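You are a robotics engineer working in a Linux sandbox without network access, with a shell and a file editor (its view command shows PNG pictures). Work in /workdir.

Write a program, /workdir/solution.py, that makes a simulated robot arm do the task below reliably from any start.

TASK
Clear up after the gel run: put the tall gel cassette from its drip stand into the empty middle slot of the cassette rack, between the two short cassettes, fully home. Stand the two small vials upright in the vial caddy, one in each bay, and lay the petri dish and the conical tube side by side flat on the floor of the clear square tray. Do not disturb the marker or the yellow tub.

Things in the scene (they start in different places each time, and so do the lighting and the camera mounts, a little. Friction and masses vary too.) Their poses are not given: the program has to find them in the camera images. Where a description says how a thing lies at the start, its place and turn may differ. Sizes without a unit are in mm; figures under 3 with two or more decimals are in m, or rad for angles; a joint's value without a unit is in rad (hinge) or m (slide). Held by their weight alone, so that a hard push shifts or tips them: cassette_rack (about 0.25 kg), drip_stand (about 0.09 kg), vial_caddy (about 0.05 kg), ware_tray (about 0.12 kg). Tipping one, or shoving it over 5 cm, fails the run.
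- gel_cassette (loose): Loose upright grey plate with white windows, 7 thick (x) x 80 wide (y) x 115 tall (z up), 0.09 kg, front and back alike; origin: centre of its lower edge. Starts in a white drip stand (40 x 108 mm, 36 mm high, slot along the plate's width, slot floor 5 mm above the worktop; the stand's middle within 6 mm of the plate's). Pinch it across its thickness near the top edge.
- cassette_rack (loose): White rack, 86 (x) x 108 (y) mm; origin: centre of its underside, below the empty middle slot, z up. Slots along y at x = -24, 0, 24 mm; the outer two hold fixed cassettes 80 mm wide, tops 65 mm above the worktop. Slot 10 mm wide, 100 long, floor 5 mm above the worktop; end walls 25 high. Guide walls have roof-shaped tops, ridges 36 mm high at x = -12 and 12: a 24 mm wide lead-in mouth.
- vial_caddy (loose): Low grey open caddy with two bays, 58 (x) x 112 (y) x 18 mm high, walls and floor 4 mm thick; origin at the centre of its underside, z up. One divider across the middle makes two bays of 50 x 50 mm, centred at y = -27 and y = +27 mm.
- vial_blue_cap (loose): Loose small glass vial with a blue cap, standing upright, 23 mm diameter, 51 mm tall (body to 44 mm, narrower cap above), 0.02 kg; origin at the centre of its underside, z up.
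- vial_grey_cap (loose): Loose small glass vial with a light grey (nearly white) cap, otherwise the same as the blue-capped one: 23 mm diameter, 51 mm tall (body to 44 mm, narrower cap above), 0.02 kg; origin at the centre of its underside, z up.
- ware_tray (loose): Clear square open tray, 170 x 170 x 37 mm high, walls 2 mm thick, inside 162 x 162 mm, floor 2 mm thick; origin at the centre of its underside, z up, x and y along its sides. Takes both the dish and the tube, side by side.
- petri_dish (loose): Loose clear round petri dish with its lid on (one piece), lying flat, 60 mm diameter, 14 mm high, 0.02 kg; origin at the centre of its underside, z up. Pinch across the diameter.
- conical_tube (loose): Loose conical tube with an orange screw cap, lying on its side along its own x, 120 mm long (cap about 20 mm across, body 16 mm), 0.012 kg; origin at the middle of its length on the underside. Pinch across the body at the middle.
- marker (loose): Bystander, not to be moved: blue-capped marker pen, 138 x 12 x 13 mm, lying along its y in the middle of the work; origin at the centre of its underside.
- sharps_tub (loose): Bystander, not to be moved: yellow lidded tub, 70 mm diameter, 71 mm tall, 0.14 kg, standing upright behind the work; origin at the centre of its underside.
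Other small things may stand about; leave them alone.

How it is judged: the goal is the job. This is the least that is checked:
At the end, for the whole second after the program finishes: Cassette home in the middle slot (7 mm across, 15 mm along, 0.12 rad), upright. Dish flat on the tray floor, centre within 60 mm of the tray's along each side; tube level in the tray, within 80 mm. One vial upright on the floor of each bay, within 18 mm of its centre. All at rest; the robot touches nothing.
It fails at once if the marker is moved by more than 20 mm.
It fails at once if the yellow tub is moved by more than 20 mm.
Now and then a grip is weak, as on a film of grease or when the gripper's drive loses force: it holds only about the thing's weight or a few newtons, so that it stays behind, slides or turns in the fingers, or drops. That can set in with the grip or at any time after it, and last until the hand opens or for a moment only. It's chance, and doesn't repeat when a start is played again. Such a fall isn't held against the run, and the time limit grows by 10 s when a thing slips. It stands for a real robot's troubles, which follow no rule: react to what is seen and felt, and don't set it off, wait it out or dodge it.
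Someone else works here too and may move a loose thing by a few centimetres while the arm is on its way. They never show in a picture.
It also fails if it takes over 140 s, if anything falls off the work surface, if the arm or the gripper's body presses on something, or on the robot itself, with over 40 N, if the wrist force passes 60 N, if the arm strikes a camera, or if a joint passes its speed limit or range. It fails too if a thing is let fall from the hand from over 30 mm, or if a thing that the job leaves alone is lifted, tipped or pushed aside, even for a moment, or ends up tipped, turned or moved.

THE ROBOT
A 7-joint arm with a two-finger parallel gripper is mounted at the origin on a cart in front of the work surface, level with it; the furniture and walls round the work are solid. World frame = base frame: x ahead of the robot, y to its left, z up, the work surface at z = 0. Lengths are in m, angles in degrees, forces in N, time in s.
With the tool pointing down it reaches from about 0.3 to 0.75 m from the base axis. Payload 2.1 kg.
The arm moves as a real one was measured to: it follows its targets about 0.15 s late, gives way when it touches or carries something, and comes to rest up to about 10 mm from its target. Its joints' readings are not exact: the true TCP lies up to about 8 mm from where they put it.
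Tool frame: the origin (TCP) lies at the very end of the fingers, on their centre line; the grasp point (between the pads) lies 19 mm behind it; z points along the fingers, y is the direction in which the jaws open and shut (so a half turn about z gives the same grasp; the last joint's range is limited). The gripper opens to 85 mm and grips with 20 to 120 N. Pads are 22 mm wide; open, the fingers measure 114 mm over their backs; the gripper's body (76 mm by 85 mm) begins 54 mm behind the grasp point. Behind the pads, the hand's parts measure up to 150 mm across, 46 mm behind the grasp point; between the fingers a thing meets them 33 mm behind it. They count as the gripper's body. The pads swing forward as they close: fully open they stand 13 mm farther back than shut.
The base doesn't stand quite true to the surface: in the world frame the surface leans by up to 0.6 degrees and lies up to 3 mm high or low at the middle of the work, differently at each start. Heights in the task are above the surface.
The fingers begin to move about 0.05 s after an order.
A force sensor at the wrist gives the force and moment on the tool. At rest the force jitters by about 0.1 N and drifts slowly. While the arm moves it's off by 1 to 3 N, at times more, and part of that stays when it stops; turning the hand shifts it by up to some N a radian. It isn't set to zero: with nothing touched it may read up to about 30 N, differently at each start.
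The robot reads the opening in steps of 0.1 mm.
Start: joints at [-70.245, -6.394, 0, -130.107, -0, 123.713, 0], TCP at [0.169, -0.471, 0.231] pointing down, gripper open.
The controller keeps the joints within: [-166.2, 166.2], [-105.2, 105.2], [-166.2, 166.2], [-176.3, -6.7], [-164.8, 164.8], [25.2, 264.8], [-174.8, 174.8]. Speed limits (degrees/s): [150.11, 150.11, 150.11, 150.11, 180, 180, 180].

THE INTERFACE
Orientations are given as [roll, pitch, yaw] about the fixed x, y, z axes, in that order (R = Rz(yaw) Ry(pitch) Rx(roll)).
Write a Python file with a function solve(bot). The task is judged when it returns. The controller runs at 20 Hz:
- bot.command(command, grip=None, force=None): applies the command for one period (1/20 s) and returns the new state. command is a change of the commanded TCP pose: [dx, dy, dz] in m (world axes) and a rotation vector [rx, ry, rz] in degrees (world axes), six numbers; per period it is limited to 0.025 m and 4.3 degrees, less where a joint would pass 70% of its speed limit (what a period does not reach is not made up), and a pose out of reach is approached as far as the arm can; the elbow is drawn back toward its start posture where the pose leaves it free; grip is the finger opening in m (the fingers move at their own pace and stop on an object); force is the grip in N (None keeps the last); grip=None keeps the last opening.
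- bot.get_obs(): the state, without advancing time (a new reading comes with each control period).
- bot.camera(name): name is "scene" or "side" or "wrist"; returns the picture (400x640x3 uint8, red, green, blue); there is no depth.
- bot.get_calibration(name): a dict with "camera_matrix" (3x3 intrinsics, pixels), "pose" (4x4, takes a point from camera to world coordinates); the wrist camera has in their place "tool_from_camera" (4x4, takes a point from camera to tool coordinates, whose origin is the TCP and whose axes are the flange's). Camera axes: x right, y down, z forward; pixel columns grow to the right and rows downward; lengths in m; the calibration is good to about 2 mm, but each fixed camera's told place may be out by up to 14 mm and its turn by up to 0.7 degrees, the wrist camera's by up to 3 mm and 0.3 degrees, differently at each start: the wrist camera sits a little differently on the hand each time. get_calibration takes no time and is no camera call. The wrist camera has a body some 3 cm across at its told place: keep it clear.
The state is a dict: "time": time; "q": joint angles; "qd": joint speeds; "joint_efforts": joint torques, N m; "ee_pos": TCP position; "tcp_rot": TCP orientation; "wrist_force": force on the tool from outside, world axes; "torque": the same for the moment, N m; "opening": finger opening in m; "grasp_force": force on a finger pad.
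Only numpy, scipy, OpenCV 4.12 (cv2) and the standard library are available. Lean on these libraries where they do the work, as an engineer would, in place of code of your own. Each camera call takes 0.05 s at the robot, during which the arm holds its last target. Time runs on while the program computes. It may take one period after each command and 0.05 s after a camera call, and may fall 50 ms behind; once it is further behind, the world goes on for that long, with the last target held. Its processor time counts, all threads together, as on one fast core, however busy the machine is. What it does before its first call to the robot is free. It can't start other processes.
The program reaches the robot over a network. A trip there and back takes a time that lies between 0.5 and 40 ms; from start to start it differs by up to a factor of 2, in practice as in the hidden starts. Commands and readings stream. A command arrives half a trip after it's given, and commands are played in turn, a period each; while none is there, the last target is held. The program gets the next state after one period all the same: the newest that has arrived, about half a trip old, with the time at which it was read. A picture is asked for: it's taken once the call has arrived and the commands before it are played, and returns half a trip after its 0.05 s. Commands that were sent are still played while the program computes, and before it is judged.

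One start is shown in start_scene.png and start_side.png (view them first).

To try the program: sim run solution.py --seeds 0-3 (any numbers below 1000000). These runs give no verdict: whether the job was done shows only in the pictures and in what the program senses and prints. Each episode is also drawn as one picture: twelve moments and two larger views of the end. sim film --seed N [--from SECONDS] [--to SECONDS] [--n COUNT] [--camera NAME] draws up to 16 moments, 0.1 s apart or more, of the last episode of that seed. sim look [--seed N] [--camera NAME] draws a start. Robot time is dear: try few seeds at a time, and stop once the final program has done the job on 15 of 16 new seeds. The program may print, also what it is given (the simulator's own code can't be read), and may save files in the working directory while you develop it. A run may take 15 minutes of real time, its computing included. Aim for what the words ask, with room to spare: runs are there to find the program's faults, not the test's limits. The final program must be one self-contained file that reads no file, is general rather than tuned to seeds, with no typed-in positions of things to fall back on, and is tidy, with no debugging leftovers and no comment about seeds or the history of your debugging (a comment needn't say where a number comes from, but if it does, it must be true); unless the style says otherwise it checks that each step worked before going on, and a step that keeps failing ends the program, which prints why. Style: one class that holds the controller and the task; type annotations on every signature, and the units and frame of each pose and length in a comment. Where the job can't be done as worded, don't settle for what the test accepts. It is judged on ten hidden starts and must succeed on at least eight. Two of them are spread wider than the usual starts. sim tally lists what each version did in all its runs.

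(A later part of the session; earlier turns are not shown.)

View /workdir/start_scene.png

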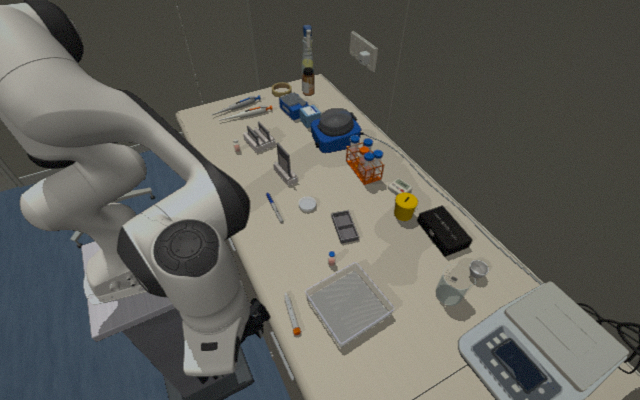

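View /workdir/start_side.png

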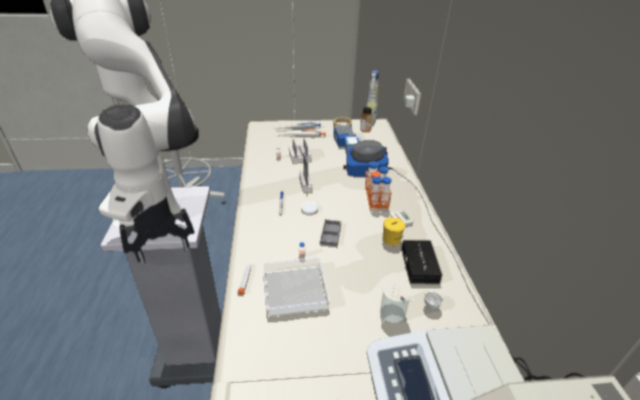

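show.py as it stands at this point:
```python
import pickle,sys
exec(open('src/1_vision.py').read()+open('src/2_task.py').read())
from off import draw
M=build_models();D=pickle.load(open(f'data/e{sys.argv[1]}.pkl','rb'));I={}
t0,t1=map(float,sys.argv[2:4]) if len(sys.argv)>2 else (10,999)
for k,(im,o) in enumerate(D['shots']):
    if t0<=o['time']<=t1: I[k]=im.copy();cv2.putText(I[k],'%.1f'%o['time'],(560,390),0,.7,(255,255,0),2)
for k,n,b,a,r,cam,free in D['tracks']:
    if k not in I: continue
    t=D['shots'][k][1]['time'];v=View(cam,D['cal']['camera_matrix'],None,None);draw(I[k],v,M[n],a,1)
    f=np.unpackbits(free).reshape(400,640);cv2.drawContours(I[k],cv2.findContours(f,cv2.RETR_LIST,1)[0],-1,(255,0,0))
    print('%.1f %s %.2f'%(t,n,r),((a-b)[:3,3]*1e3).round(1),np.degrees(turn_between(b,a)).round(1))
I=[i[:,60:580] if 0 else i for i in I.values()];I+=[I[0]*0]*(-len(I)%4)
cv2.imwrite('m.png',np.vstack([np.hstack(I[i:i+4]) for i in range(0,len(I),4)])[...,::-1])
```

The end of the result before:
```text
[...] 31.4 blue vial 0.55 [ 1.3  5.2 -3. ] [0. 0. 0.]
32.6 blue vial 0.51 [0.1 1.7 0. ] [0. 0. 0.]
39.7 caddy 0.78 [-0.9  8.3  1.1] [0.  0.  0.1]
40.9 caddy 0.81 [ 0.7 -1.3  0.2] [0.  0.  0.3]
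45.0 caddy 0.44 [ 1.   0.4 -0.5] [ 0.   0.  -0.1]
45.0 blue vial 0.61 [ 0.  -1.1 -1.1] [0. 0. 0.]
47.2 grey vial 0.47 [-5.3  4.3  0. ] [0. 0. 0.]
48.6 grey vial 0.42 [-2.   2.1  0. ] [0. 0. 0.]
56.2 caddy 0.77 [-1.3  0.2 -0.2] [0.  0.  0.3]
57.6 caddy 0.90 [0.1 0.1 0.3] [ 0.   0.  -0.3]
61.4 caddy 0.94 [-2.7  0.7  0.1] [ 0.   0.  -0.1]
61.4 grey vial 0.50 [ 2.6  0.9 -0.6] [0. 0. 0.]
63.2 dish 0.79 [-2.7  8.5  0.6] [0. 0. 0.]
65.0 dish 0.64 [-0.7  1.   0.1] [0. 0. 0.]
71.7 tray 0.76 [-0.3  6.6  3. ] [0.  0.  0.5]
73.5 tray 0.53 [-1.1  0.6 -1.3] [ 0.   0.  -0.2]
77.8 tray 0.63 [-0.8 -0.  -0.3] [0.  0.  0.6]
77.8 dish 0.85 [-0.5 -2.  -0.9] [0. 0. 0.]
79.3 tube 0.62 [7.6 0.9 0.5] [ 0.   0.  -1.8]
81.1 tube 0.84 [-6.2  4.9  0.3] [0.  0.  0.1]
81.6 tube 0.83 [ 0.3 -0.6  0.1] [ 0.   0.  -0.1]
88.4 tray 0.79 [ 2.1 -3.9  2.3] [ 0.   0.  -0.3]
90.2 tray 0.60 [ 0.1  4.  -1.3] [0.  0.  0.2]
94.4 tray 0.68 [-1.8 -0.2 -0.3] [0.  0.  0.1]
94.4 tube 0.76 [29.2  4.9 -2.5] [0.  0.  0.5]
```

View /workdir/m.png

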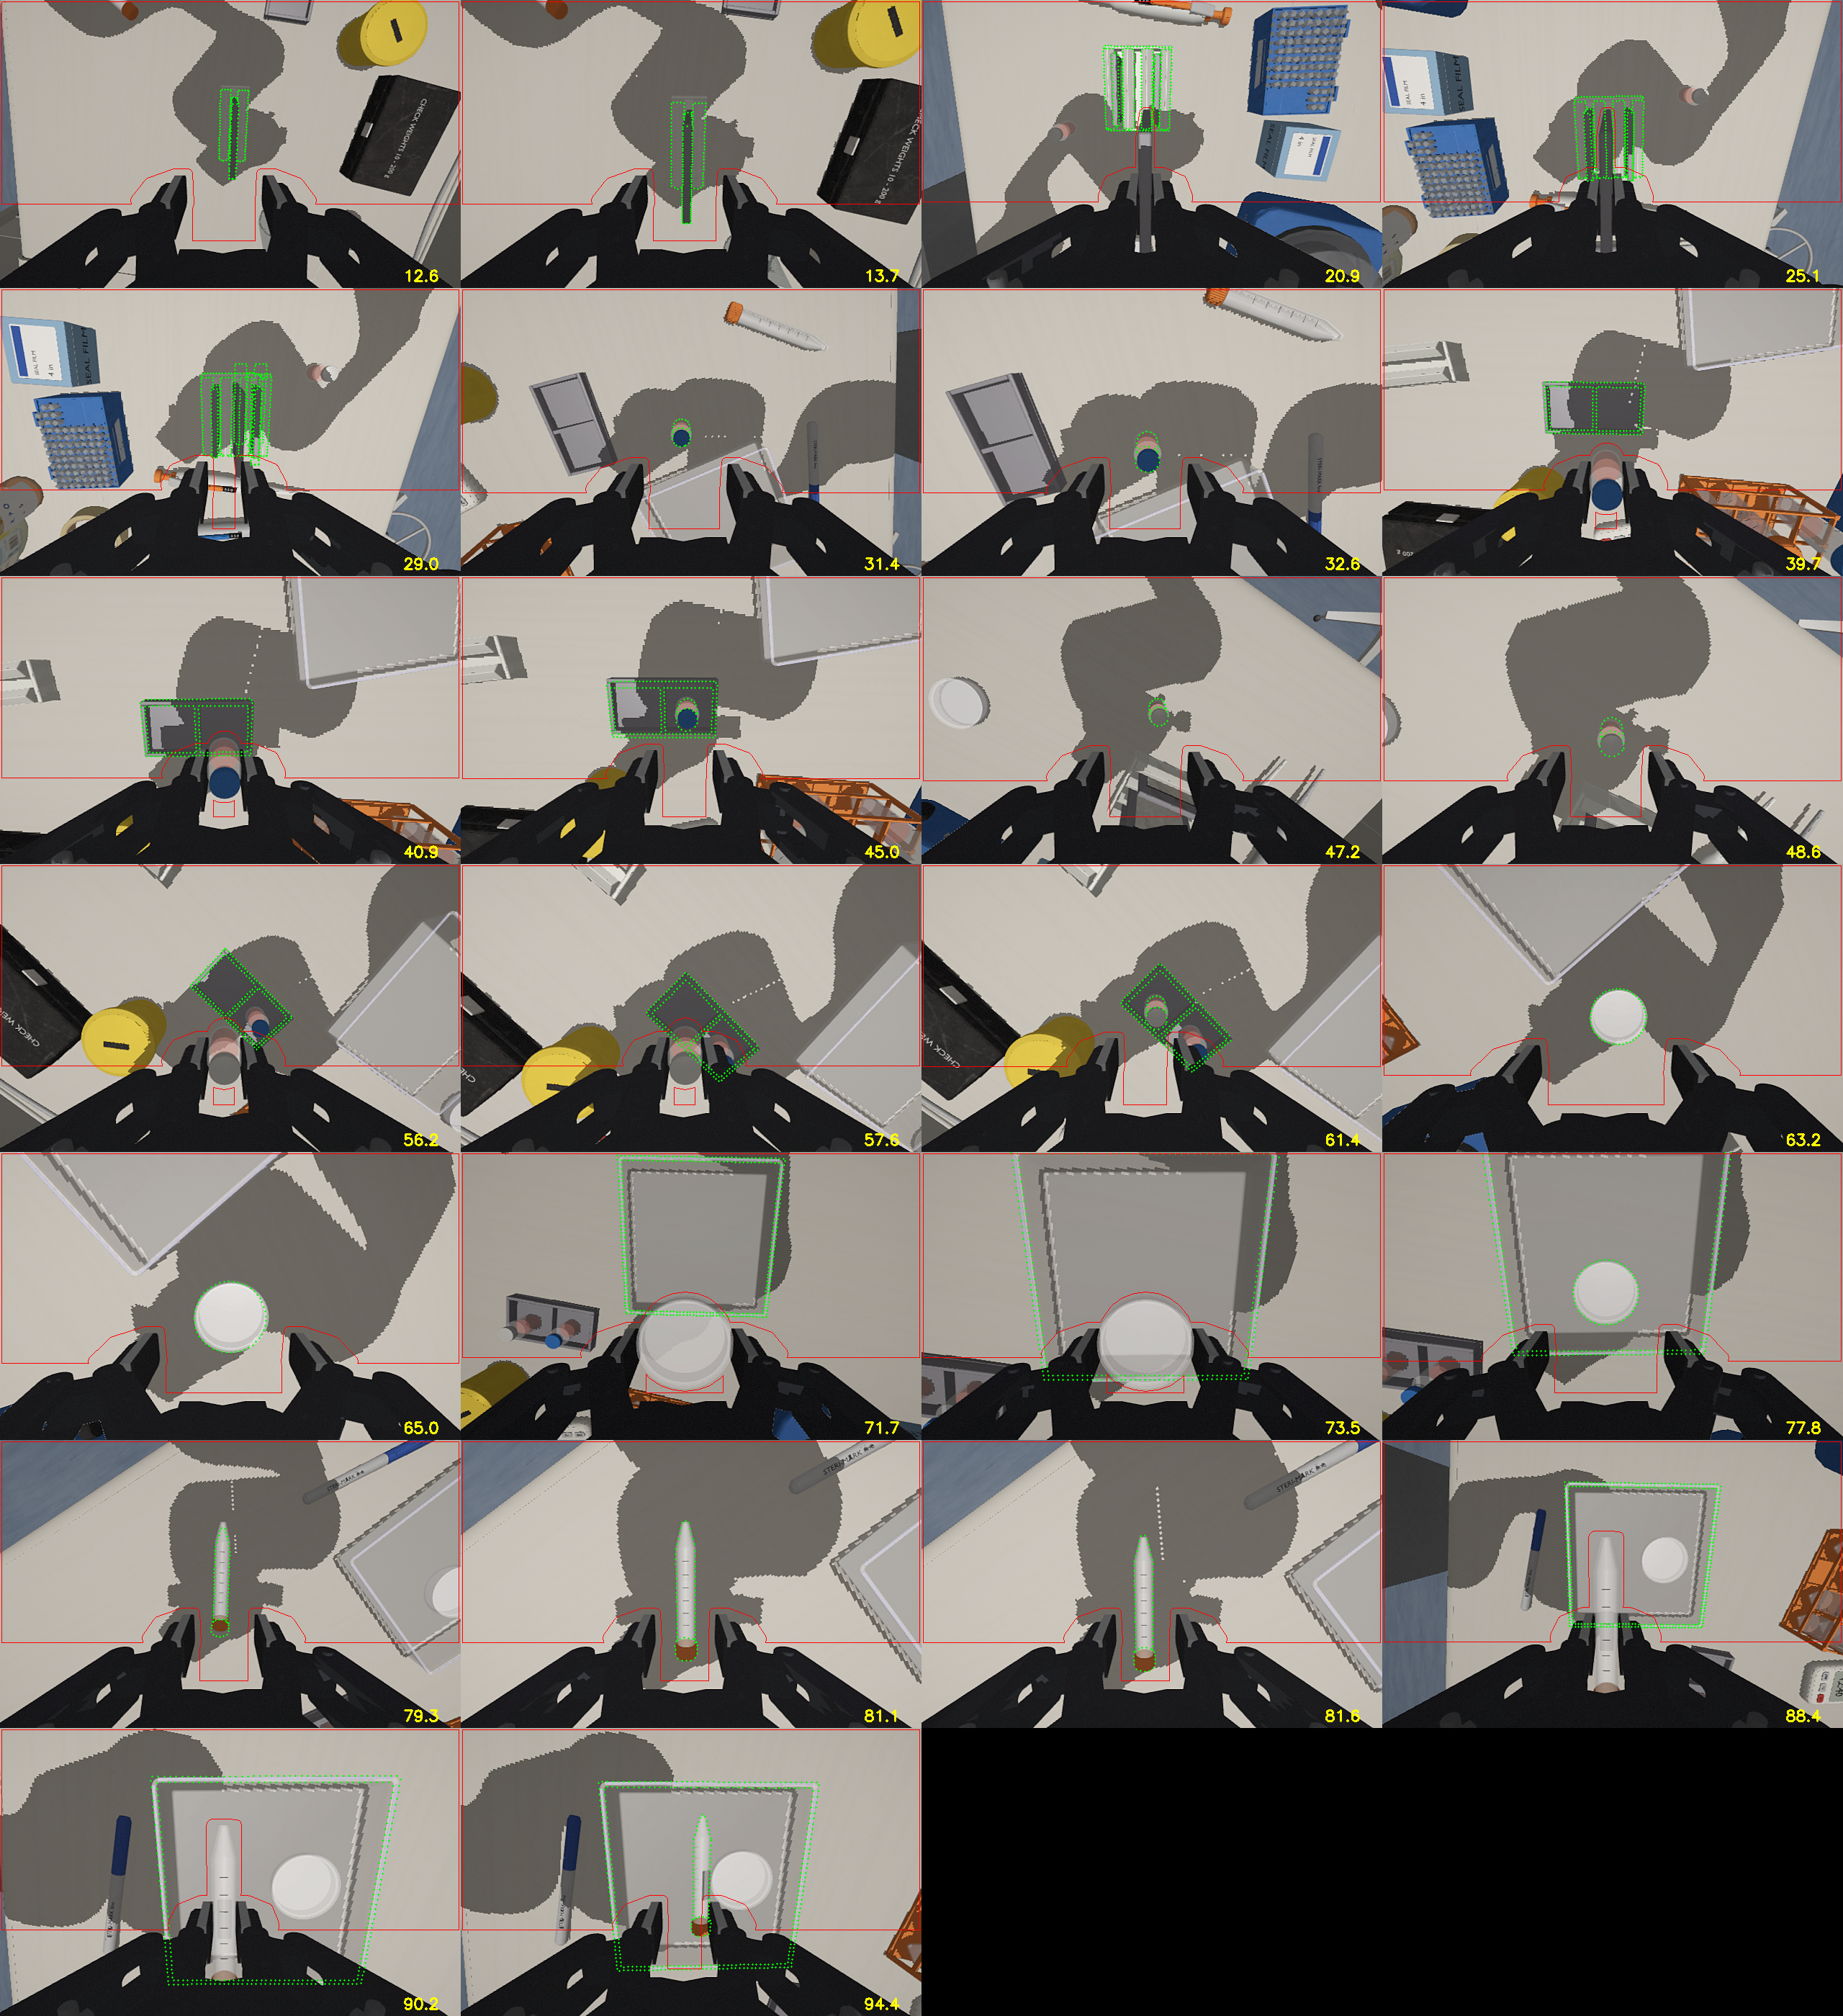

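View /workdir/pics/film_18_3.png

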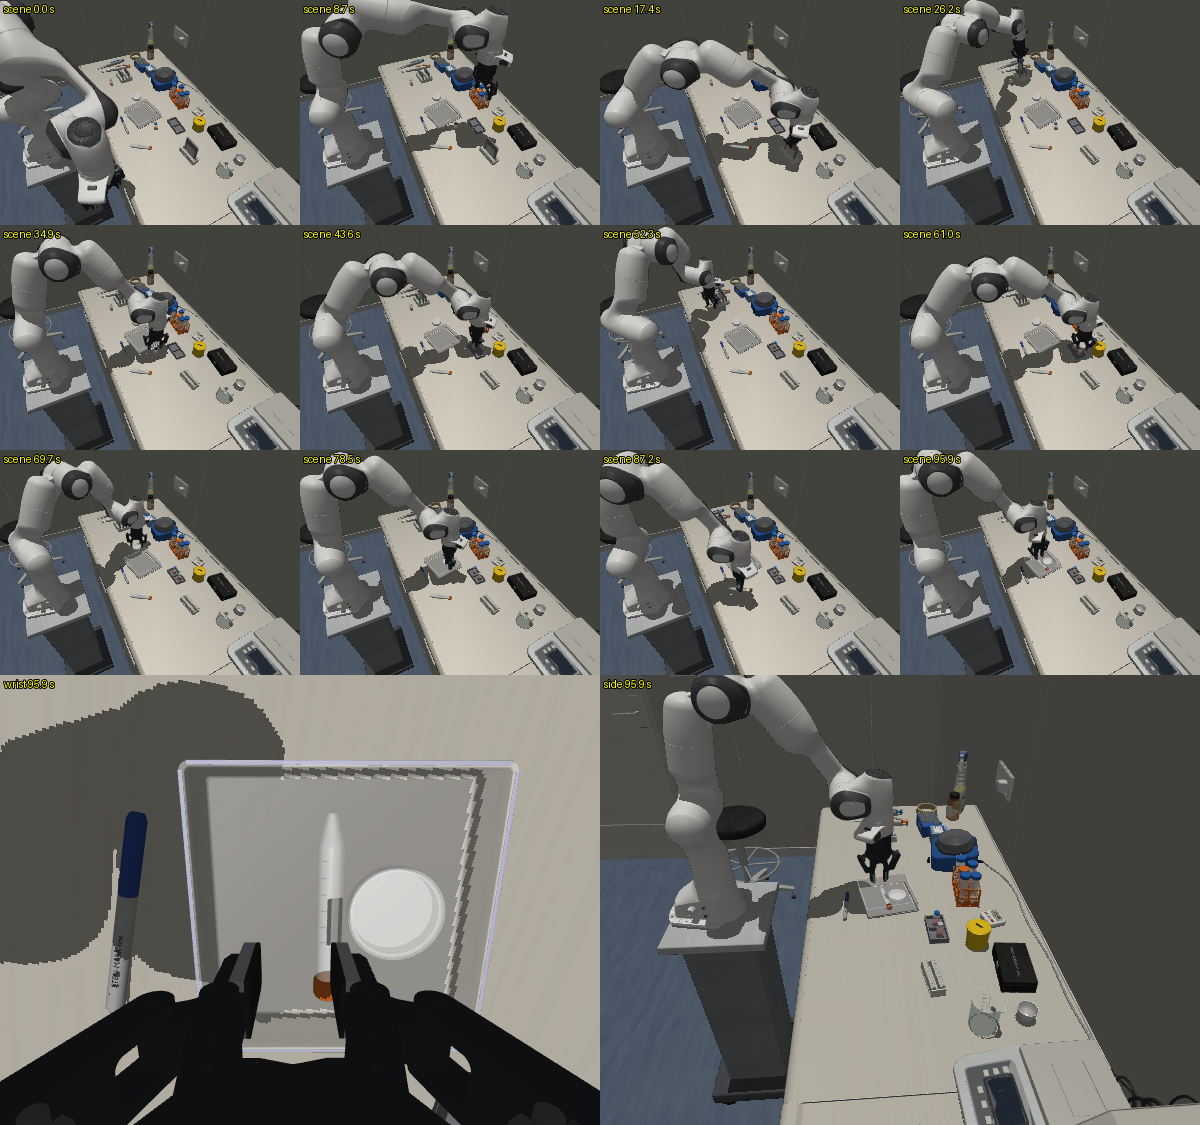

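```bash
cd /workdir; cat > tr.py <<'E'
import pickle,sys
exec(open('src/1_vision.py').read()+open('src/2_task.py').read())
np.set_printoptions(precision=1,suppress=True,linewidth=200)
D=pickle.load(open(f'data/e{sys.argv[1]}.pkl','rb'));f0=None
for o,st,g,h in D['states'][::int(sys.argv[4]) if len(sys.argv)>4 else 1]:
    if float(sys.argv[2])<=o['time']<=float(sys.argv[3]):
        if f0 is None: f0=o['wrist_force']
        T=make_pose(o['ee_pos'],Rotation.from_euler('xyz',o['tcp_rot'],degrees=True).as_rotvec())
        print('%.2f z%.1f/%.1f'%(o['time'],st[2]*1e3,o['ee_pos'][2]*1e3),(o['ee_pos']-st[:3])[:2]*1e3,np.degrees(turn_between(tool_pose(st),T)),'F',o['wrist_force']-f0,'o%.1f g%.1f'%(o['opening']*1e3,o['grasp_force']),h or '')
E
python3 tr.py 3 81.6 87; echo; python3 tr.py 3 90.2 94.4; echo;  python3 tr.py 4 73 77
```

```text
81.64 z52.7/53.8 [-0.4  2.4] [ 0.3 -0.2 -0.2] F [0. 0. 0.] o40.0 g0.0 
81.69 z52.7/53.9 [-0.5  2.2] [ 0.3 -0.3 -0.2] F [-0.1 -0.   0. ] o40.0 g0.0 
81.74 z52.7/53.9 [-0.5  2.1] [ 0.4 -0.3 -0.3] F [ 0.  -0.  -0.2] o40.0 g0.0 
81.79 z52.7/53.9 [-0.6  1.9] [ 0.4 -0.3 -0.3] F [-0.1  0.1 -0.1] o40.0 g0.0 
81.84 z52.7/53.9 [-0.7  1.8] [ 0.4 -0.3 -0.3] F [-0.1 -0.1  0.1] o40.0 g0.0 
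81.89 z52.7/53.9 [-0.7  1.8] [ 0.4 -0.3 -0.3] F [-0.1 -0.1 -0.1] o40.0 g0.0 
81.94 z52.7/53.8 [-0.7  1.8] [ 0.4 -0.3 -0.3] F [-0.2 -0.1 -0. ] o40.0 g0.0 
81.99 z52.7/53.8 [-0.6  1.9] [ 0.4 -0.3 -0.3] F [-0.1  0.  -0. ] o40.0 g0.0 
82.04 z52.7/53.8 [-0.6  1.9] [ 0.4 -0.3 -0.3] F [0.1 0.1 0.1] o40.0 g0.0 
82.09 z52.7/53.8 [-0.6  2. ] [ 0.4 -0.3 -0.3] F [-0.1 -0.   0.1] o40.0 g0.0 
82.14 z52.7/53.8 [-0.6  2. ] [ 0.4 -0.3 -0.3] F [-0.1 -0.1  0.1] o40.0 g0.0 
82.19 z52.7/53.8 [-0.6  2.1] [ 0.4 -0.3 -0.3] F [ 0.  -0.1  0.2] o40.0 g0.0 
82.24 z52.7/53.8 [-0.5  2.1] [ 0.4 -0.3 -0.3] F [-0.1 -0.1  0.1] o40.0 g0.0 
82.29 z52.7/53.8 [-0.5  2.1] [ 0.4 -0.3 -0.3] F [-0.1 -0.1  0.1] o40.0 g0.0 
82.34 z52.7/53.8 [-0.5  2.2] [ 0.4 -0.3 -0.3] F [-0.1 -0.   0. ] o40.0 g0.0 
82.39 z52.7/53.8 [-0.5  2.2] [ 0.5 -0.3 -0.3] F [-0.1 -0.1  0.2] o40.0 g0.0 
82.44 z52.7/53.8 [-0.5  2.2] [ 0.5 -0.3 -0.3] F [-0.1 -0.   0. ] o40.0 g0.0 
82.49 z52.7/53.8 [-0.5  2.2] [ 0.5 -0.3 -0.3] F [-0.1 -0.   0. ] o40.0 g0.0 
82.54 z52.7/53.8 [-0.5  2.1] [ 0.4 -0.3 -0.3] F [-0.2 -0.2 -0. ] o40.0 g0.0 
82.59 z52.7/53.8 [-0.7  2. ] [ 0.4 -0.3 -0.3] F [-0.1 -0.2 -0.1] o40.0 g0.0 
82.64 z52.7/53.8 [-0.7  1.8] [ 0.4 -0.2 -0.2] F [-0.2 -0.2  0.2] o40.0 g0.0 
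82.69 z52.7/53.8 [-0.8  1.6] [ 0.3 -0.2 -0.2] F [-0.4 -0.2 -0.1] o40.0 g0.0 
82.74 z52.7/53.8 [-0.9  1.4] [ 0.2 -0.2 -0.2] F [-0.3 -0.2  0.2] o40.0 g0.0 
82.79 z52.7/53.8 [-1.   1.2] [ 0.2 -0.2 -0.1] F [-0.3 -0.   0.1] o40.0 g0.0 
82.84 z52.7/53.7 [-1.2  0.9] [ 0.1 -0.1 -0.1] F [-0.  -0.1  0.3] o40.0 g0.0 
82.89 z52.7/53.8 [-1.2  0.8] [ 0.  -0.1 -0. ] F [-0.1 -0.1  0.1] o40.0 g0.0 
82.94 z51.5/53.8 [-1.3  0.6] [-0.  -0.1 -0. ] F [-0.1 -0.   0.2] o40.0 g0.0 
82.99 z48.3/53.7 [-1.3  0.6] [-0.  -0.1  0. ] F [-0.   0.   0.1] o40.0 g0.0 
83.04 z43.7/53.8 [-1.3  0.5] [-0.1 -0.1  0. ] F [0.  0.1 0. ] o40.0 g0.0 
83.09 z38.1/53.7 [-1.4  0.5] [-0.1 -0.   0. ] F [0.  0.1 0.3] o40.0 g0.0 
83.14 z32.1/53.0 [-1.8  0.6] [-0.  0.  0.] F [0.4 0.1 0.9] o40.0 g0.0 
83.19 z26.3/51.1 [-2.9  1. ] [0.1 0.3 0. ] F [0.3 0.2 1.5] o40.0 g0.0 
83.24 z21.2/47.8 [-4.3  1.4] [0.2 0.6 0. ] F [0.6 0.1 0.8] o40.0 g0.0 
83.29 z17.3/43.2 [-5.4  1.6] [0.2 0.8 0. ] F [ 0.1 -0.   1. ] o40.0 g0.0 
83.34 z15.3/37.5 [-6.3  1.7] [0.2 0.9 0. ] F [0.  0.1 0.7] o40.0 g0.0 
83.39 z15.1/31.3 [-7.1  1.8] [0.2 1.  0. ] F [ 0.4  0.1 -0.5] o40.0 g0.0 
83.44 z15.1/25.3 [-7.8  1.9] [0.1 1.1 0.1] F [ 0.5 -0.4 -0.8] o40.0 g0.0 
83.49 z15.1/20.5 [-8.2  2. ] [0.1 1.2 0.1] F [-0.2 -0.5 -0.9] o40.0 g0.0 
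83.54 z15.1/17.3 [-8.1  1.9] [0.1 1.2 0.1] F [-0.2 -0.3 -0.6] o40.0 g0.0 
83.59 z13.8/15.8 [-7.4  1.7] [0.  1.2 0.1] F [-0.2  0.2 -0.7] o40.0 g0.0 
83.64 z12.6/15.8 [-6.6  1.3] [0.  1.1 0.1] F [-0.1 -0.1 -0.7] o40.0 g0.0 
83.69 z11.3/16.3 [-5.5  0.9] [-0.   1.   0.1] F [-0.  -0.2  0.2] o40.0 g0.0 
83.74 z10.1/16.7 [-4.8  0.7] [-0.   1.   0.1] F [0.2 0.  0.2] o40.0 g0.0 
83.79 z8.8/16.8 [-4.5  0.5] [-0.   0.9  0.1] F [-0.3  0.1  0.3] o40.0 g0.0 
83.84 z7.6/16.7 [-4.2  0.4] [-0.1  0.8  0.1] F [-0.4 -0.2  0.2] o40.0 g0.0 
83.89 z6.3/16.3 [-3.9  0.3] [-0.1  0.8  0.1] F [-0.2 -0.   0.4] o40.0 g0.0 
83.94 z5.1/15.5 [-3.6  0.1] [-0.1  0.7  0.1] F [-0.3  0.1  0.3] o40.0 g0.0 
83.99 z3.8/14.4 [-3.4  0.1] [-0.1  0.6  0.1] F [-0.2  0.4  0.7] o40.0 g0.0 
84.04 z2.6/13.0 [-3.3  0.1] [-0.2  0.6  0.1] F [0.  0.1 0.6] o40.0 g0.0 
84.09 z1.3/11.5 [-3.1  0. ] [-0.2  0.5  0.1] F [ 0.2  0.  -0. ] o40.0 g0.0 
84.14 z0.1/9.9 [-3.1  0. ] [-0.2  0.5  0.1] F [-0.2  0.1 -0. ] o40.0 g0.0 
84.19 z-1.2/8.4 [-3.  0.] [-0.2  0.4  0.1] F [0.1 0.3 0.2] o40.0 g0.0 
84.24 z-2.4/7.0 [-2.8 -0. ] [-0.2  0.4  0.1] F [-0.3  0.3  0.1] o40.0 g0.0 
84.29 z-3.7/5.7 [-2.5 -0.1] [-0.3  0.3  0.1] F [-0.  -0.1  0.2] o40.0 g0.0 
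84.34 z-4.9/4.5 [-2.2 -0.1] [-0.3  0.3  0.1] F [-0.2 -0.1  0.1] o40.0 g0.0 
84.39 z-6.2/3.4 [-1.8 -0.3] [-0.3  0.2  0.1] F [-0.1  0.   0.4] o40.0 g0.0 
84.44 z-7.4/2.2 [-1.5 -0.4] [-0.3  0.2  0.1] F [0.  0.1 0.2] o40.0 g0.0 
84.49 z-8.7/1.0 [-1.3 -0.5] [-0.3  0.2  0.1] F [0.3 0.  0.4] o40.0 g0.0 
84.54 z-9.9/-0.1 [-1.1 -0.5] [-0.3  0.2  0.1] F [-0.1 -0.   0.5] o40.0 g0.0 
84.59 z-11.2/-1.4 [-0.9 -0.6] [-0.3  0.2  0.1] F [-0.4  0.   0.1] o40.0 g0.0 
84.64 z-12.4/-2.3 [-0.7 -0.6] [-0.3  0.1  0.1] F [-7.3  2.1 18.9] o40.0 g10.0 
84.69 z-10.7/-2.2 [-0.7 -0.7] [-0.3  0.1  0.1] F [-6.9  3.4 13.7] o40.0 g6.9 
84.74 z-6.6/-2.2 [-0.7 -0.6] [-0.2  0.1  0.1] F [-7.1  2.5 13.2] o40.0 g6.5 
84.79 z-2.0/-2.2 [-0.7 -0.6] [-0.2  0.1  0.1] F [-7.1  2.3 13.2] o40.0 g6.5 
84.84 z1.1/-2.1 [-0.6 -0.6] [-0.2  0.1  0.1] F [-6.6  2.2 10. ] o40.0 g4.8 
84.89 z1.5/-2.0 [-0.5 -0.7] [-0.2  0.1  0.1] F [-5.9  2.1  5.7] o40.0 g2.7 
84.94 z1.5/-1.7 [-0.  -0.9] [-0.2  0.   0.1] F [-0.4  0.2 -0.4] o40.0 g0.0 
84.99 z1.5/-0.9 [ 1.6 -1.5] [-0.3 -0.1  0.1] F [-0.1 -0.5 -0.2] o40.0 g0.0 
85.04 z1.5/-0.0 [ 3.3 -2.2] [-0.4 -0.3  0.1] F [-0.3 -0.2  0.2] o40.0 g0.0 
85.09 z1.5/0.6 [ 4.5 -2.6] [-0.4 -0.4  0.1] F [ 0.3 -0.4  0.5] o40.0 g0.0 
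85.14 z1.5/0.8 [ 5.  -2.8] [-0.4 -0.4  0.1] F [ 0.1 -0.1  0.1] o40.0 g0.0 
85.19 z1.5/0.8 [ 5.  -2.8] [-0.4 -0.4  0.1] F [-0.3 -0.  -0.1] o40.0 g0.0 
85.24 z1.5/0.8 [ 5.  -2.8] [-0.4 -0.4  0.1] F [-0.2  0.   0.2] o40.0 g0.0 
85.29 z1.5/0.8 [ 5.  -2.8] [-0.4 -0.4  0.1] F [-0.4  0.   0. ] o40.0 g0.0 
85.34 z1.5/0.8 [ 5.  -2.8] [-0.4 -0.5  0.1] F [-0.4  0.1 -0. ] o40.0 g0.0 
85.39 z1.5/0.8 [ 5.  -2.7] [-0.4 -0.5  0.1] F [-0.2  0.   0.1] o40.0 g0.0 
85.44 z1.5/0.9 [ 5.  -2.8] [-0.4 -0.5  0.1] F [-0.2  0.   0.1] o40.0 g0.0 
85.49 z1.5/0.8 [ 5.  -2.7] [-0.4 -0.5  0.1] F [-0.2 -0.1  0.2] o40.0 g0.0 
85.54 z1.5/0.7 [ 4.8 -2.6] [-0.3 -0.4  0.1] F [-0.1  0.   0.2] o40.0 g0.0 
85.59 z1.5/0.4 [ 4.3 -2.3] [-0.3 -0.4  0.1] F [-0.  -0.   0.1] o40.0 g0.0 
85.64 z1.5/0.1 [ 3.8 -2.1] [-0.3 -0.4  0.1] F [-0.2 -0.1  0.4] o40.0 g0.0 
85.69 z1.5/-0.2 [ 3.1 -1.8] [-0.2 -0.3  0. ] F [-0.1 -0.2 -0.3] o40.0 g0.0 
85.74 z1.5/-0.5 [ 2.6 -1.5] [-0.2 -0.3  0. ] F [-0.1 -0.3 -0.4] o40.0 g0.0 
85.79 z1.5/-0.8 [ 2.  -1.2] [-0.2 -0.2  0. ] F [-0.1 -0.  -0.2] o40.0 g0.0 
85.84 z1.5/-0.9 [ 1.7 -1. ] [-0.2 -0.2  0. ] F [0.  0.2 0. ] o40.0 g0.0 
85.89 z1.5/-1.0 [ 1.4 -0.8] [-0.1 -0.2  0. ] F [-0.1  0.1  0. ] o40.0 g0.0 
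85.94 z1.5/-0.8 [ 1.1 -0.7] [-0.1 -0.2  0. ] F [-0.1  0.   0.1] o40.0 g0.0 
85.99 z1.5/-0.5 [ 1.1 -0.6] [-0.1 -0.2  0. ] F [-0.2 -0.1  0.2] o40.0 g0.0 
86.04 z1.5/-0.1 [ 1.  -0.6] [-0.1 -0.2  0. ] F [-0.3  0.   0.1] o40.0 g0.0 
86.09 z1.5/0.3 [ 1.  -0.5] [-0.1 -0.3  0. ] F [-0.2 -0.1  0.2] o40.0 g0.0 
86.14 z1.5/0.8 [ 1.  -0.5] [-0.2 -0.3  0. ] F [-0.1  0.  -0. ] o40.0 g0.0 
86.19 z1.5/1.2 [ 1.  -0.5] [-0.2 -0.3  0. ] F [-0.   0.4 -0. ] o36.4 g0.0 
86.24 z1.5/1.6 [ 0.8 -0.4] [-0.1 -0.3  0. ] F [-0.1  0.1 -0.1] o29.3 g0.0 
86.29 z1.5/1.9 [ 0.6 -0.3] [-0.1 -0.3  0. ] F [-0.1 -0.1 -0. ] o21.7 g0.0 
86.34 z1.5/2.1 [ 0.6 -0.3] [-0.1 -0.3  0. ] F [-2.7  1.   9.6] o14.6 g40.6 
86.39 z1.5/2.6 [ 0.6 -0.2] [-0.1 -0.3  0. ] F [ 0.2 -0.   0.2] o14.6 g39.0 
86.44 z3.0/2.8 [ 0.6 -0.2] [-0.1 -0.3  0. ] F [-0.   0.2  0.1] o14.6 g39.0 tube
86.49 z7.1/2.7 [ 0.4 -0.1] [-0.1 -0.3  0. ] F [-0.   0.2 -0.1] o14.6 g39.0 tube
86.54 z13.1/2.6 [ 0.2 -0. ] [-0.1 -0.3  0. ] F [-0.   0.2 -0.3] o14.6 g39.0 tube
86.59 z20.2/3.1 [ 0.3 -0.1] [-0.1 -0.3  0. ] F [-0.1 -0.  -1. ] o14.6 g39.0 tube
86.64 z27.7/4.7 [ 0.5 -0.1] [-0.1 -0.3  0. ] F [-0.1 -0.2 -1.2] o14.6 g39.0 tube
86.69 z34.8/7.9 [ 1.  -0.2] [-0.1 -0.3  0. ] F [-0.6  0.  -1.1] o14.6 g39.0 tube
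86.74 z40.8/13.1 [ 1.8 -0.5] [-0.1 -0.4 -0. ] F [-0.3  0.2 -0.5] o14.6 g39.0 tube
86.79 z44.9/20.0 [ 2.8 -0.7] [-0.1 -0.4 -0. ] F [ 0.1 -0.3 -0.4] o14.6 g39.0 tube
86.84 z46.5/28.0 [ 3.8 -1. ] [-0.1 -0.5 -0. ] F [ 0.6  0.2 -0.6] o14.6 g39.0 tube
86.89 z48.3/36.3 [ 4.5 -1.1] [-0.  -0.6 -0. ] F [-0.1 -0.6  0.6] o14.6 g39.0 tube
86.94 z53.2/43.8 [ 4.9 -1. ] [-0.  -0.6 -0. ] F [ 0.6 -0.4  1. ] o14.6 g39.0 tube
86.99 z59.6/49.5 [ 4.5 -0.8] [ 0.  -0.7 -0. ] F [ 0.6 -0.5  0.9] o14.6 g39.0 tube

90.20 z62.0/62.0 [-0.3 -2.5] [-0.4 -0.2 -0. ] F [0. 0. 0.] o14.6 g39.0 tube
90.25 z62.0/61.3 [-0.4 -4.7] [-0.4 -0.1 -0.1] F [ 0.  -0.2  0.1] o14.6 g39.0 tube
90.30 z62.0/60.9 [-0.4 -4.7] [-0.4 -0.1 -0.1] F [ 0.  -0.3  0.1] o14.6 g39.0 tube
90.35 z62.0/60.8 [-0.3 -4. ] [-0.4 -0.2 -0. ] F [-0.  -0.5  0.1] o14.6 g39.0 tube
90.40 z62.0/60.7 [-0.4 -2.8] [-0.4 -0.2  0.1] F [ 0.1 -0.3  0.3] o14.6 g39.0 tube
90.45 z62.0/60.7 [-0.4 -1.5] [-0.4 -0.2  0.2] F [0.5 0.2 0.5] o14.6 g39.0 tube
90.50 z62.0/60.7 [-0.4 -0.7] [-0.4 -0.2  0.2] F [0.3 0.1 0.3] o14.6 g39.0 tube
90.55 z62.0/60.7 [-0.4 -0.3] [-0.4 -0.2  0.3] F [0.2 0.1 0.3] o14.6 g39.0 tube
90.60 z62.0/60.7 [-0.4 -0.4] [-0.4 -0.2  0.3] F [ 0.3 -0.1  0.4] o14.6 g39.0 tube
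90.65 z62.0/60.7 [-0.3 -0.7] [-0.4 -0.2  0.2] F [ 0.3 -0.1  0.1] o14.6 g39.0 tube
90.70 z62.0/60.7 [-0.4 -1.2] [-0.4 -0.2  0.2] F [ 0.2 -0.3  0.2] o14.6 g39.0 tube
90.75 z62.0/60.7 [-0.3 -1.5] [-0.5 -0.2  0.2] F [ 0.4 -0.1  0.3] o14.6 g39.0 tube
90.80 z62.0/60.7 [-0.2 -1.8] [-0.5 -0.2  0.1] F [ 0.4 -0.2  0.1] o14.6 g39.0 tube
90.85 z62.0/60.9 [ 0.1 -2. ] [-0.5 -0.2  0.1] F [ 0.2 -0.1  0.2] o14.6 g39.0 tube
90.90 z62.0/61.0 [ 0.3 -2. ] [-0.5 -0.3  0.1] F [ 0.3 -0.1  0.1] o14.6 g39.0 tube
90.95 z62.0/61.2 [ 0.6 -2. ] [-0.5 -0.3  0.1] F [ 0.2 -0.2  0.2] o14.6 g39.0 tube
91.00 z62.0/61.4 [ 0.9 -1.9] [-0.5 -0.3  0.1] F [-0.  -0.   0.1] o14.6 g39.0 tube
91.05 z62.0/61.5 [ 1.1 -1.8] [-0.5 -0.3  0.2] F [ 0.4 -0.1  0.1] o14.6 g39.0 tube
91.10 z62.0/61.6 [ 1.2 -1.7] [-0.5 -0.3  0.2] F [ 0.2 -0.2 -0.1] o14.6 g39.0 tube
91.15 z62.0/61.7 [ 1.4 -1.6] [-0.5 -0.4  0.2] F [ 0.  -0.1  0. ] o14.6 g39.0 tube
91.20 z62.0/61.7 [ 1.4 -1.5] [-0.5 -0.4  0.2] F [ 0.2 -0.2  0.1] o14.6 g39.0 tube
91.25 z62.0/61.7 [ 1.4 -1.3] [-0.5 -0.4  0.1] F [ 0.2 -0.   0.1] o14.6 g39.0 tube
91.30 z62.0/61.7 [ 1.4 -1. ] [-0.4 -0.4  0. ] F [ 0.1 -0.1  0. ] o14.6 g39.0 tube
91.35 z62.0/61.7 [ 1.4 -0.8] [-0.4 -0.4 -0.1] F [0.1 0.  0.2] o14.6 g39.0 tube
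91.40 z62.0/61.7 [ 1.4 -0.5] [-0.3 -0.3 -0.2] F [0.1 0.  0.2] o14.6 g39.0 tube
91.45 z62.0/61.7 [ 1.3 -0.3] [-0.2 -0.3 -0.3] F [ 0.1 -0.   0.2] o14.6 g39.0 tube
91.50 z62.0/61.7 [ 1.3 -0.1] [-0.2 -0.3 -0.4] F [0.1 0.1 0.1] o14.6 g39.0 tube
91.55 z60.6/61.7 [1.3 0.1] [-0.1 -0.3 -0.5] F [0.1 0.1 0. ] o14.6 g39.0 tube
91.60 z56.9/61.7 [1.3 0.2] [-0.1 -0.3 -0.6] F [ 0.3 -0.2  0. ] o14.6 g39.0 tube
91.65 z51.7/61.7 [1.3 0.3] [-0.  -0.3 -0.6] F [ 0.2 -0.2  0.3] o14.6 g39.0 tube
91.70 z45.8/61.3 [1.1 0.3] [-0.  -0.3 -0.7] F [ 0.4 -0.2  0.8] o14.6 g39.0 tube
91.75 z40.0/59.8 [0.3 0.3] [-0.  -0.1 -0.7] F [-0.3  0.   1.2] o14.6 g39.0 tube
91.80 z35.0/57.0 [-1.2  0.3] [-0.   0.2 -0.7] F [0.6 0.5 1.2] o14.6 g39.0 tube
91.85 z31.6/52.8 [-2.4  0.4] [-0.   0.5 -0.7] F [0.2 0.2 1.1] o14.6 g39.0 tube
91.90 z30.6/47.4 [-3.3  0.6] [ 0.   0.6 -0.7] F [0.3 0.1 1.2] o14.6 g39.0 tube
91.95 z30.6/41.4 [-3.9  0.7] [ 0.1  0.7 -0.7] F [0.2 0.1 0.3] o14.6 g39.0 tube
92.00 z30.6/35.8 [-4.5  0.9] [ 0.1  0.8 -0.7] F [ 0.1 -0.5 -0.4] o14.6 g39.0 tube
92.05 z30.6/31.3 [-4.7  0.9] [ 0.2  0.9 -0.7] F [ 0.  -0.  -0.3] o14.6 g39.0 tube
92.10 z29.1/28.7 [-4.3  0.9] [ 0.2  0.9 -0.8] F [-0.2 -0.  -0.3] o14.6 g39.0 tube
92.15 z27.6/27.8 [-3.6  0.9] [ 0.2  0.8 -0.8] F [ 0.1 -0.1 -0.2] o14.6 g39.0 tube
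92.20 z26.1/28.0 [-2.7  0.8] [ 0.2  0.8 -0.8] F [ 0.5 -0.3  0.3] o14.6 g39.0 tube
92.25 z24.6/28.4 [-1.9  0.8] [ 0.2  0.7 -0.8] F [ 0.3 -0.1  0.3] o14.6 g39.0 tube
92.30 z23.1/28.6 [-1.4  0.9] [ 0.2  0.6 -0.7] F [0.1 0.2 0.4] o14.6 g39.0 tube
92.35 z21.6/28.4 [-1.2  0.9] [ 0.2  0.5 -0.7] F [0.2 0.2 0.3] o14.6 g39.0 tube
92.40 z20.1/27.8 [-1.  1.] [ 0.2  0.5 -0.7] F [0.2 0.1 0.5] o14.6 g39.0 tube
92.45 z18.6/26.7 [-0.9  1.1] [ 0.2  0.4 -0.7] F [0.1 0.1 0.2] o14.6 g39.0 tube
92.50 z17.1/25.2 [-0.8  1.1] [ 0.2  0.4 -0.7] F [ 0.1 -0.   0.1] o14.6 g39.0 tube
92.55 z15.6/23.4 [-0.8  1.1] [ 0.2  0.4 -0.6] F [-0.1 -0.1  0.2] o14.6 g39.0 tube
92.60 z14.1/21.5 [-0.8  1.1] [ 0.2  0.4 -0.6] F [-0.1 -0.2 -0.2] o14.6 g39.0 tube
92.65 z12.6/19.6 [-0.8  1. ] [ 0.2  0.3 -0.6] F [0.2 0.1 0.1] o14.6 g39.0 tube
92.70 z11.1/17.8 [-0.8  1. ] [ 0.2  0.3 -0.5] F [ 0.4 -0.2 -0. ] o14.6 g39.0 tube
92.75 z9.6/16.1 [-0.7  0.9] [ 0.2  0.3 -0.5] F [ 0.3  0.1 -0. ] o14.6 g39.0 tube
92.80 z8.1/14.6 [-0.7  0.8] [ 0.2  0.2 -0.4] F [0.  0.1 0.2] o14.6 g39.0 tube
92.85 z6.6/13.1 [-0.6  0.8] [ 0.2  0.2 -0.4] F [0.2 0.3 0.2] o14.6 g39.0 tube
92.90 z5.1/11.7 [-0.6  0.7] [ 0.2  0.1 -0.3] F [ 0.  -0.1  0.4] o14.6 g39.0 tube
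92.95 z3.6/10.3 [-0.6  0.7] [ 0.2  0.1 -0.3] F [ 0.3 -0.3  0.4] o14.6 g39.0 tube
93.00 z2.1/9.0 [-0.6  0.7] [ 0.2  0.1 -0.3] F [ 0.3 -0.2  0.2] o14.6 g39.0 tube
93.05 z0.6/7.5 [-0.6  0.7] [ 0.2  0.1 -0.2] F [ 0.7 -0.4  0.4] o14.6 g39.0 tube
93.10 z-0.9/6.1 [-0.7  0.7] [ 0.2  0.  -0.2] F [ 0.4 -0.   1. ] o14.6 g39.2 tube
93.15 z-2.4/6.0 [-0.1  0.7] [ 0.2 -0.1 -0.2] F [-0.  -0.2  3.9] o14.6 g39.4 tube
93.20 z-0.9/6.0 [0.1 0.7] [ 0.2 -0.1 -0.2] F [-1.3 -0.1  5.7] o14.6 g39.6 tube
93.25 z0.6/6.0 [0.2 0.7] [ 0.2 -0.1 -0.1] F [-1.7 -0.2  7.2] o14.6 g39.8 tube
93.30 z0.6/6.0 [0.3 0.8] [ 0.2 -0.1 -0.1] F [-1.2  0.1  6. ] o14.6 g39.6 tube
93.35 z0.6/6.0 [0.4 0.8] [ 0.2 -0.2 -0.1] F [-0.9  0.   5. ] o14.6 g39.5 
93.40 z0.6/5.9 [0.4 0.7] [ 0.1 -0.2 -0.1] F [-0.   0.2  0.9] o18.2 g0.0 
93.45 z0.6/5.2 [0.1 0.7] [ 0.1 -0.1 -0.1] F [-0.3  0.1  0.5] o25.4 g0.0 
93.50 z0.6/4.3 [-0.1  0.5] [ 0.1 -0.1 -0.1] F [-0.   0.1  0.2] o30.3 g0.0 
93.55 z0.6/3.4 [-0.4  0.4] [ 0.1 -0.1 -0.1] F [0.1 0.  0.2] o30.6 g0.0 
93.60 z2.6/3.0 [-0.2  0.4] [ 0.1 -0.1 -0. ] F [-1.7 -0.3  5.2] o30.6 g2.6 
93.65 z8.0/3.1 [0.1 0.4] [ 0.1 -0.1 -0. ] F [-0.2 -0.   0.8] o30.6 g0.4 
93.70 z16.0/3.2 [0.3 0.4] [ 0.1 -0.1 -0. ] F [-0.  -0.1  0.3] o30.6 g0.0 
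93.75 z25.9/3.5 [1.  0.4] [ 0.1 -0.2 -0. ] F [-0.2 -0.5 -0.1] o30.6 g0.0 
93.80 z36.8/4.7 [2.9 0.5] [ 0.1 -0.4 -0. ] F [-0.2 -0.5 -0.6] o30.6 g0.0 
93.85 z48.0/7.6 [6.2 0.6] [ 0.1 -0.8  0. ] F [-0.5 -0.1 -1.8] o30.6 g0.0 
93.90 z58.6/13.0 [10.2  0.6] [ 0.1 -1.4  0. ] F [-1.2  1.  -1.4] o30.6 g0.0 
93.95 z68.0/20.9 [13.6  0.5] [ 0.1 -1.8  0.1] F [-0.3 -0.2 -1.7] o30.6 g0.0 
94.00 z75.3/31.1 [16.1  0.1] [ 0.  -2.   0.1] F [ 1.5  0.8 -1.7] o30.6 g0.0 
94.05 z79.7/43.0 [17.9 -0.3] [-0.1 -2.2  0.1] F [ 0.3  1.4 -0.3] o30.6 g0.0 
94.10 z80.6/55.3 [18.6 -0.7] [-0.2 -2.3  0.1] F [-0.   0.6  0.6] o30.6 g0.0 
94.15 z80.6/66.8 [18.6 -1. ] [-0.3 -2.3  0.2] F [0.7 0.8 2.3] o30.6 g0.0 
94.20 z80.6/75.9 [17.9 -1.2] [-0.4 -2.3  0.2] F [ 0.9 -1.   2.4] o30.6 g0.0 
94.25 z80.6/81.7 [16.6 -1.2] [-0.4 -2.2  0.2] F [-0.1 -0.1  2.1] o30.6 g0.0 
94.30 z80.6/84.0 [14.7 -1.1] [-0.5 -2.1  0.2] F [ 0.1 -0.2  1.8] o30.6 g0.0 

73.04 z52.9/51.7 [3.1 1.1] [ 0.3 -0.7 -0.3] F [0. 0. 0.] o58.3 g42.8 dish
73.09 z52.9/51.6 [2.9 1. ] [ 0.3 -0.5 -0.2] F [-0.   0.1  0.1] o58.3 g42.8 dish
73.14 z52.9/51.7 [2.5 0.9] [ 0.2 -0.3 -0.1] F [0.  0.2 0.1] o58.3 g42.8 dish
73.26 z52.9/52.2 [1.6 0.8] [ 0.1 -0.   0.1] F [ 0.2  0.4 -0.1] o58.3 g42.8 dish
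73.31 z52.9/52.4 [1.4 0.8] [0.  0.  0.2] F [-0.   0.2 -0. ] o58.3 g42.8 dish
73.36 z52.9/52.6 [1.2 0.9] [0.  0.1 0.2] F [ 0.   0.3 -0.1] o58.3 g42.8 dish
73.41 z52.9/52.5 [1.  0.9] [-0.   0.1  0.2] F [-0.1  0.2 -0.1] o58.3 g42.8 dish
73.46 z52.9/52.5 [0.9 0.9] [-0.   0.2  0.3] F [-0.2  0.1 -0.1] o58.3 g42.8 dish
73.51 z52.9/52.4 [0.8 0.7] [-0.   0.2  0.3] F [-0.   0.1 -0.2] o58.3 g42.8 dish
73.56 z52.9/52.5 [0.8 0.7] [-0.   0.2  0.3] F [-0.   0.1 -0.1] o58.3 g42.8 dish
73.61 z52.9/52.4 [0.8 0.7] [-0.   0.2  0.3] F [-0.   0.1 -0.1] o58.3 g42.8 dish
73.66 z52.9/52.4 [0.8 0.6] [-0.   0.2  0.3] F [-0.1  0.1 -0.1] o58.3 g42.8 dish
73.71 z52.9/52.3 [0.8 0.6] [-0.   0.2  0.2] F [-0.2  0.2 -0. ] o58.3 g42.8 dish
73.76 z52.9/52.4 [0.8 0.6] [-0.   0.2  0.2] F [-0.1  0.2  0.1] o58.3 g42.8 dish
73.81 z52.9/52.3 [0.8 0.6] [-0.1  0.2  0.2] F [-0.1  0.1  0.2] o58.3 g42.8 dish
73.86 z52.9/52.3 [0.8 0.5] [-0.1  0.2  0.2] F [-0.1  0.1  0. ] o58.3 g42.8 dish
73.91 z52.9/52.2 [0.8 0.6] [-0.1  0.2  0.1] F [-0.2  0.1  0.1] o58.3 g42.8 dish
73.96 z52.9/52.2 [0.7 0.6] [-0.1  0.2  0.1] F [-0.2  0.2  0. ] o58.3 g42.8 dish
74.01 z52.9/52.3 [0.8 0.6] [-0.1  0.2  0.1] F [-0.2  0.1 -0. ] o58.3 g42.8 dish
74.06 z52.9/52.2 [0.7 0.6] [-0.1  0.2  0.1] F [-0.1  0.1  0.1] o58.3 g42.8 dish
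74.11 z52.9/52.2 [0.8 0.5] [-0.1  0.2  0. ] F [-0.2  0.1  0.1] o58.3 g42.8 dish
74.16 z52.9/52.2 [0.7 0.5] [-0.1  0.2  0. ] F [-0.3  0.1  0.1] o58.3 g42.8 dish
74.21 z52.9/52.1 [0.7 0.5] [-0.1  0.2  0. ] F [-0.2  0.2  0.1] o58.3 g42.8 dish
74.26 z52.9/52.1 [0.7 0.5] [-0.1  0.2 -0. ] F [-0.1  0.3  0.1] o58.3 g42.8 dish
74.31 z52.9/52.1 [0.8 0.4] [-0.1  0.2 -0. ] F [-0.2  0.2 -0. ] o58.3 g42.8 dish
74.36 z52.9/52.1 [0.7 0.5] [-0.1  0.2 -0. ] F [-0.3  0.1  0. ] o58.3 g42.8 dish
74.41 z52.9/52.1 [0.7 0.5] [-0.1  0.2 -0.1] F [-0.2  0.2  0. ] o58.3 g42.8 dish
74.46 z52.9/52.1 [0.7 0.4] [-0.1  0.2 -0.1] F [-0.1  0.   0.1] o58.3 g42.8 dish
74.51 z51.5/52.1 [0.7 0.5] [-0.1  0.2 -0.1] F [-0.2  0.1  0. ] o58.3 g42.8 dish
74.56 z47.7/52.0 [0.7 0.5] [-0.1  0.2 -0.1] F [-0.1  0.1  0. ] o58.3 g42.8 dish
74.61 z42.4/52.0 [0.7 0.4] [-0.1  0.2 -0.1] F [-0.1  0.1  0. ] o58.3 g42.8 dish
74.66 z36.4/51.6 [0.4 0.2] [-0.1  0.2 -0.1] F [-0.   0.3  0.5] o58.3 g42.8 dish
74.71 z30.7/50.3 [-0.6 -0.3] [-0.2  0.4 -0.1] F [0.1 0.2 1. ] o58.3 g42.8 dish
74.76 z26.0/47.6 [-2.3 -1.1] [-0.3  0.6 -0.1] F [-0.9  0.1  1.3] o58.3 g42.8 dish
74.81 z23.3/43.1 [-4.4 -2.2] [-0.5  1.  -0.1] F [-0.5 -0.   1.3] o58.3 g42.8 dish
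74.86 z22.9/37.7 [-6.2 -3.1] [-0.7  1.3 -0. ] F [0.1 0.  0.8] o58.3 g42.8 dish
74.91 z22.9/32.0 [-7.1 -3.6] [-0.8  1.5 -0. ] F [ 0.6  0.1 -1. ] o58.3 g42.8 dish
74.96 z22.9/26.8 [-7.6 -3.8] [-0.8  1.5 -0. ] F [-0.4  0.5 -1.4] o58.3 g42.8 dish
75.01 z22.9/23.2 [-7.7 -4. ] [-0.8  1.5 -0. ] F [-0.9  0.5 -1.4] o58.3 g42.8 dish
75.06 z21.4/21.4 [-7.5 -4. ] [-0.8  1.5 -0. ] F [-0.3  0.4 -1.1] o58.3 g42.8 dish
75.11 z19.9/21.3 [-7.3 -3.8] [-0.7  1.4 -0. ] F [-0.6 -0.4 -0.1] o58.3 g42.8 dish
75.16 z18.4/21.9 [-6.7 -3.5] [-0.7  1.4 -0. ] F [-0.4 -0.3  0. ] o58.3 g42.8 dish
75.21 z16.9/22.3 [-6.3 -3.2] [-0.7  1.3 -0. ] F [-0.4  0.   0.1] o58.3 g42.8 dish
75.26 z15.4/22.3 [-5.9 -3. ] [-0.6  1.2 -0. ] F [-0.3  0.1  0.1] o58.3 g42.8 dish
75.31 z13.9/22.1 [-5.5 -2.7] [-0.6  1.1 -0. ] F [-0.1 -0.2  0.1] o58.3 g42.8 dish
75.36 z12.4/21.5 [-5.  -2.5] [-0.5  1.  -0. ] F [-0.3 -0.1  0. ] o58.3 g42.8 dish
75.41 z10.9/20.3 [-4.6 -2.2] [-0.5  1.  -0. ] F [-0.4 -0.3  0.2] o58.3 g42.8 dish
75.46 z9.4/18.7 [-4.2 -2. ] [-0.4  0.9 -0. ] F [-0.5 -0.1 -0.2] o58.3 g42.8 dish
75.51 z7.9/16.8 [-3.8 -1.8] [-0.3  0.8 -0. ] F [-0.4  0.3  0.2] o58.3 g42.8 dish
75.56 z6.4/14.8 [-3.5 -1.6] [-0.3  0.7 -0. ] F [-0.4  0.   0.6] o58.3 g42.8 dish
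75.61 z4.9/12.9 [-3.1 -1.5] [-0.2  0.6 -0. ] F [-0.4  0.1  0.4] o58.3 g42.8 dish
75.66 z3.4/11.1 [-2.8 -1.3] [-0.2  0.5 -0. ] F [-0.1 -0.7 -0. ] o58.3 g42.8 dish
75.71 z1.9/9.4 [-2.5 -1.2] [-0.2  0.4 -0. ] F [-0.3 -0.5 -0. ] o58.3 g42.8 dish
75.76 z0.4/9.2 [-1.7 -0.8] [-0.1  0.3 -0. ] F [0.2 0.1 0.7] o58.3 g42.8 dish
75.81 z-1.1/9.0 [-1.4 -0.6] [-0.   0.2 -0. ] F [-1.6 -0.9  6. ] o58.3 g43.5 dish
75.86 z0.3/9.0 [-1.1 -0.5] [ 0.   0.1 -0. ] F [-1.1 -0.5  5.2] o58.3 g43.3 dish
75.91 z1.9/8.9 [-0.9 -0.4] [0.  0.1 0. ] F [-1.2 -0.7  5.8] o58.3 g43.4 dish
75.96 z1.9/8.9 [-0.7 -0.3] [0.1 0.1 0. ] F [-0.9 -0.5  4.5] o58.3 g43.2 dish
76.01 z1.9/9.0 [-0.6 -0.3] [0.1 0.  0. ] F [-1.1 -0.4  3.7] o58.3 g43.2 
76.06 z1.9/8.8 [-0.6 -0.3] [0.1 0.  0. ] F [-0.3 -0.2  1. ] o61.7 g0.0 
76.11 z1.9/7.9 [-0.9 -0.4] [0.  0.1 0. ] F [-0.   0.1  0.4] o68.8 g0.0 
76.16 z1.9/6.8 [-1.  -0.5] [0.  0.1 0. ] F [-0.1  0.1 -0.3] o73.9 g0.0 
76.21 z1.9/5.8 [-1.1 -0.5] [0.  0.1 0. ] F [-0.   0.1 -0.3] o74.2 g0.0 
76.26 z3.9/5.1 [-1.2 -0.5] [0.  0.1 0. ] F [-0.  -0.1 -0.3] o74.2 g0.0 
76.31 z9.3/4.8 [-1.1 -0.4] [0. 0. 0.] F [-0.1  0.1 -0. ] o74.2 g0.0 
76.36 z17.3/5.0 [-0.9 -0.4] [0. 0. 0.] F [-0.4 -0.   0.1] o74.2 g0.0 
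76.41 z27.1/5.9 [0.1 0.1] [ 0.1 -0.1  0. ] F [-0.8 -0.2  0.1] o74.2 g0.0 
76.46 z38.1/8.1 [2.2 1.2] [ 0.2 -0.4  0. ] F [-1.  -0.2 -0.7] o74.2 g0.0 
76.51 z49.2/12.2 [5.3 2.8] [ 0.4 -0.8  0. ] F [-1.1  0.1 -1.8] o74.2 g0.0 
76.56 z59.9/18.9 [9.1 4.7] [ 0.7 -1.3  0. ] F [ 0.3  0.3 -0.5] o74.2 g0.0 
76.61 z69.3/28.0 [12.4  6.3] [ 0.9 -1.8  0. ] F [-0.3 -0.5 -1.8] o74.2 g0.0 
76.66 z76.6/39.2 [14.5  7.3] [ 1.1 -2.1  0. ] F [ 0.5 -0.  -1.2] o74.2 g0.0 
76.71 z81.0/51.6 [15.6  7.8] [ 1.1 -2.2 -0. ] F [ 0.  -0.3 -0.9] o74.2 g0.0 
76.76 z81.9/64.0 [15.8  7.9] [ 1.1 -2.3 -0. ] F [0.  0.3 0.6] o74.2 g0.0 
76.81 z81.9/75.1 [15.5  7.8] [ 1.1 -2.3 -0. ] F [-0.6  0.9  1.7] o74.2 g0.0 
76.86 z81.9/83.3 [14.7  7.5] [ 1.1 -2.2 -0. ] F [-0.6  0.3  2. ] o74.2 g0.0 
76.91 z81.9/87.8 [13.8  7.1] [ 1. -2. -0.] F [ 0.2 -0.1  2.8] o74.2 g0.0 
76.96 z81.9/88.7 [12.7  6.8] [ 0.9 -1.9 -0. ] F [-0.2  0.4  1.7] o74.2 g0.0
```

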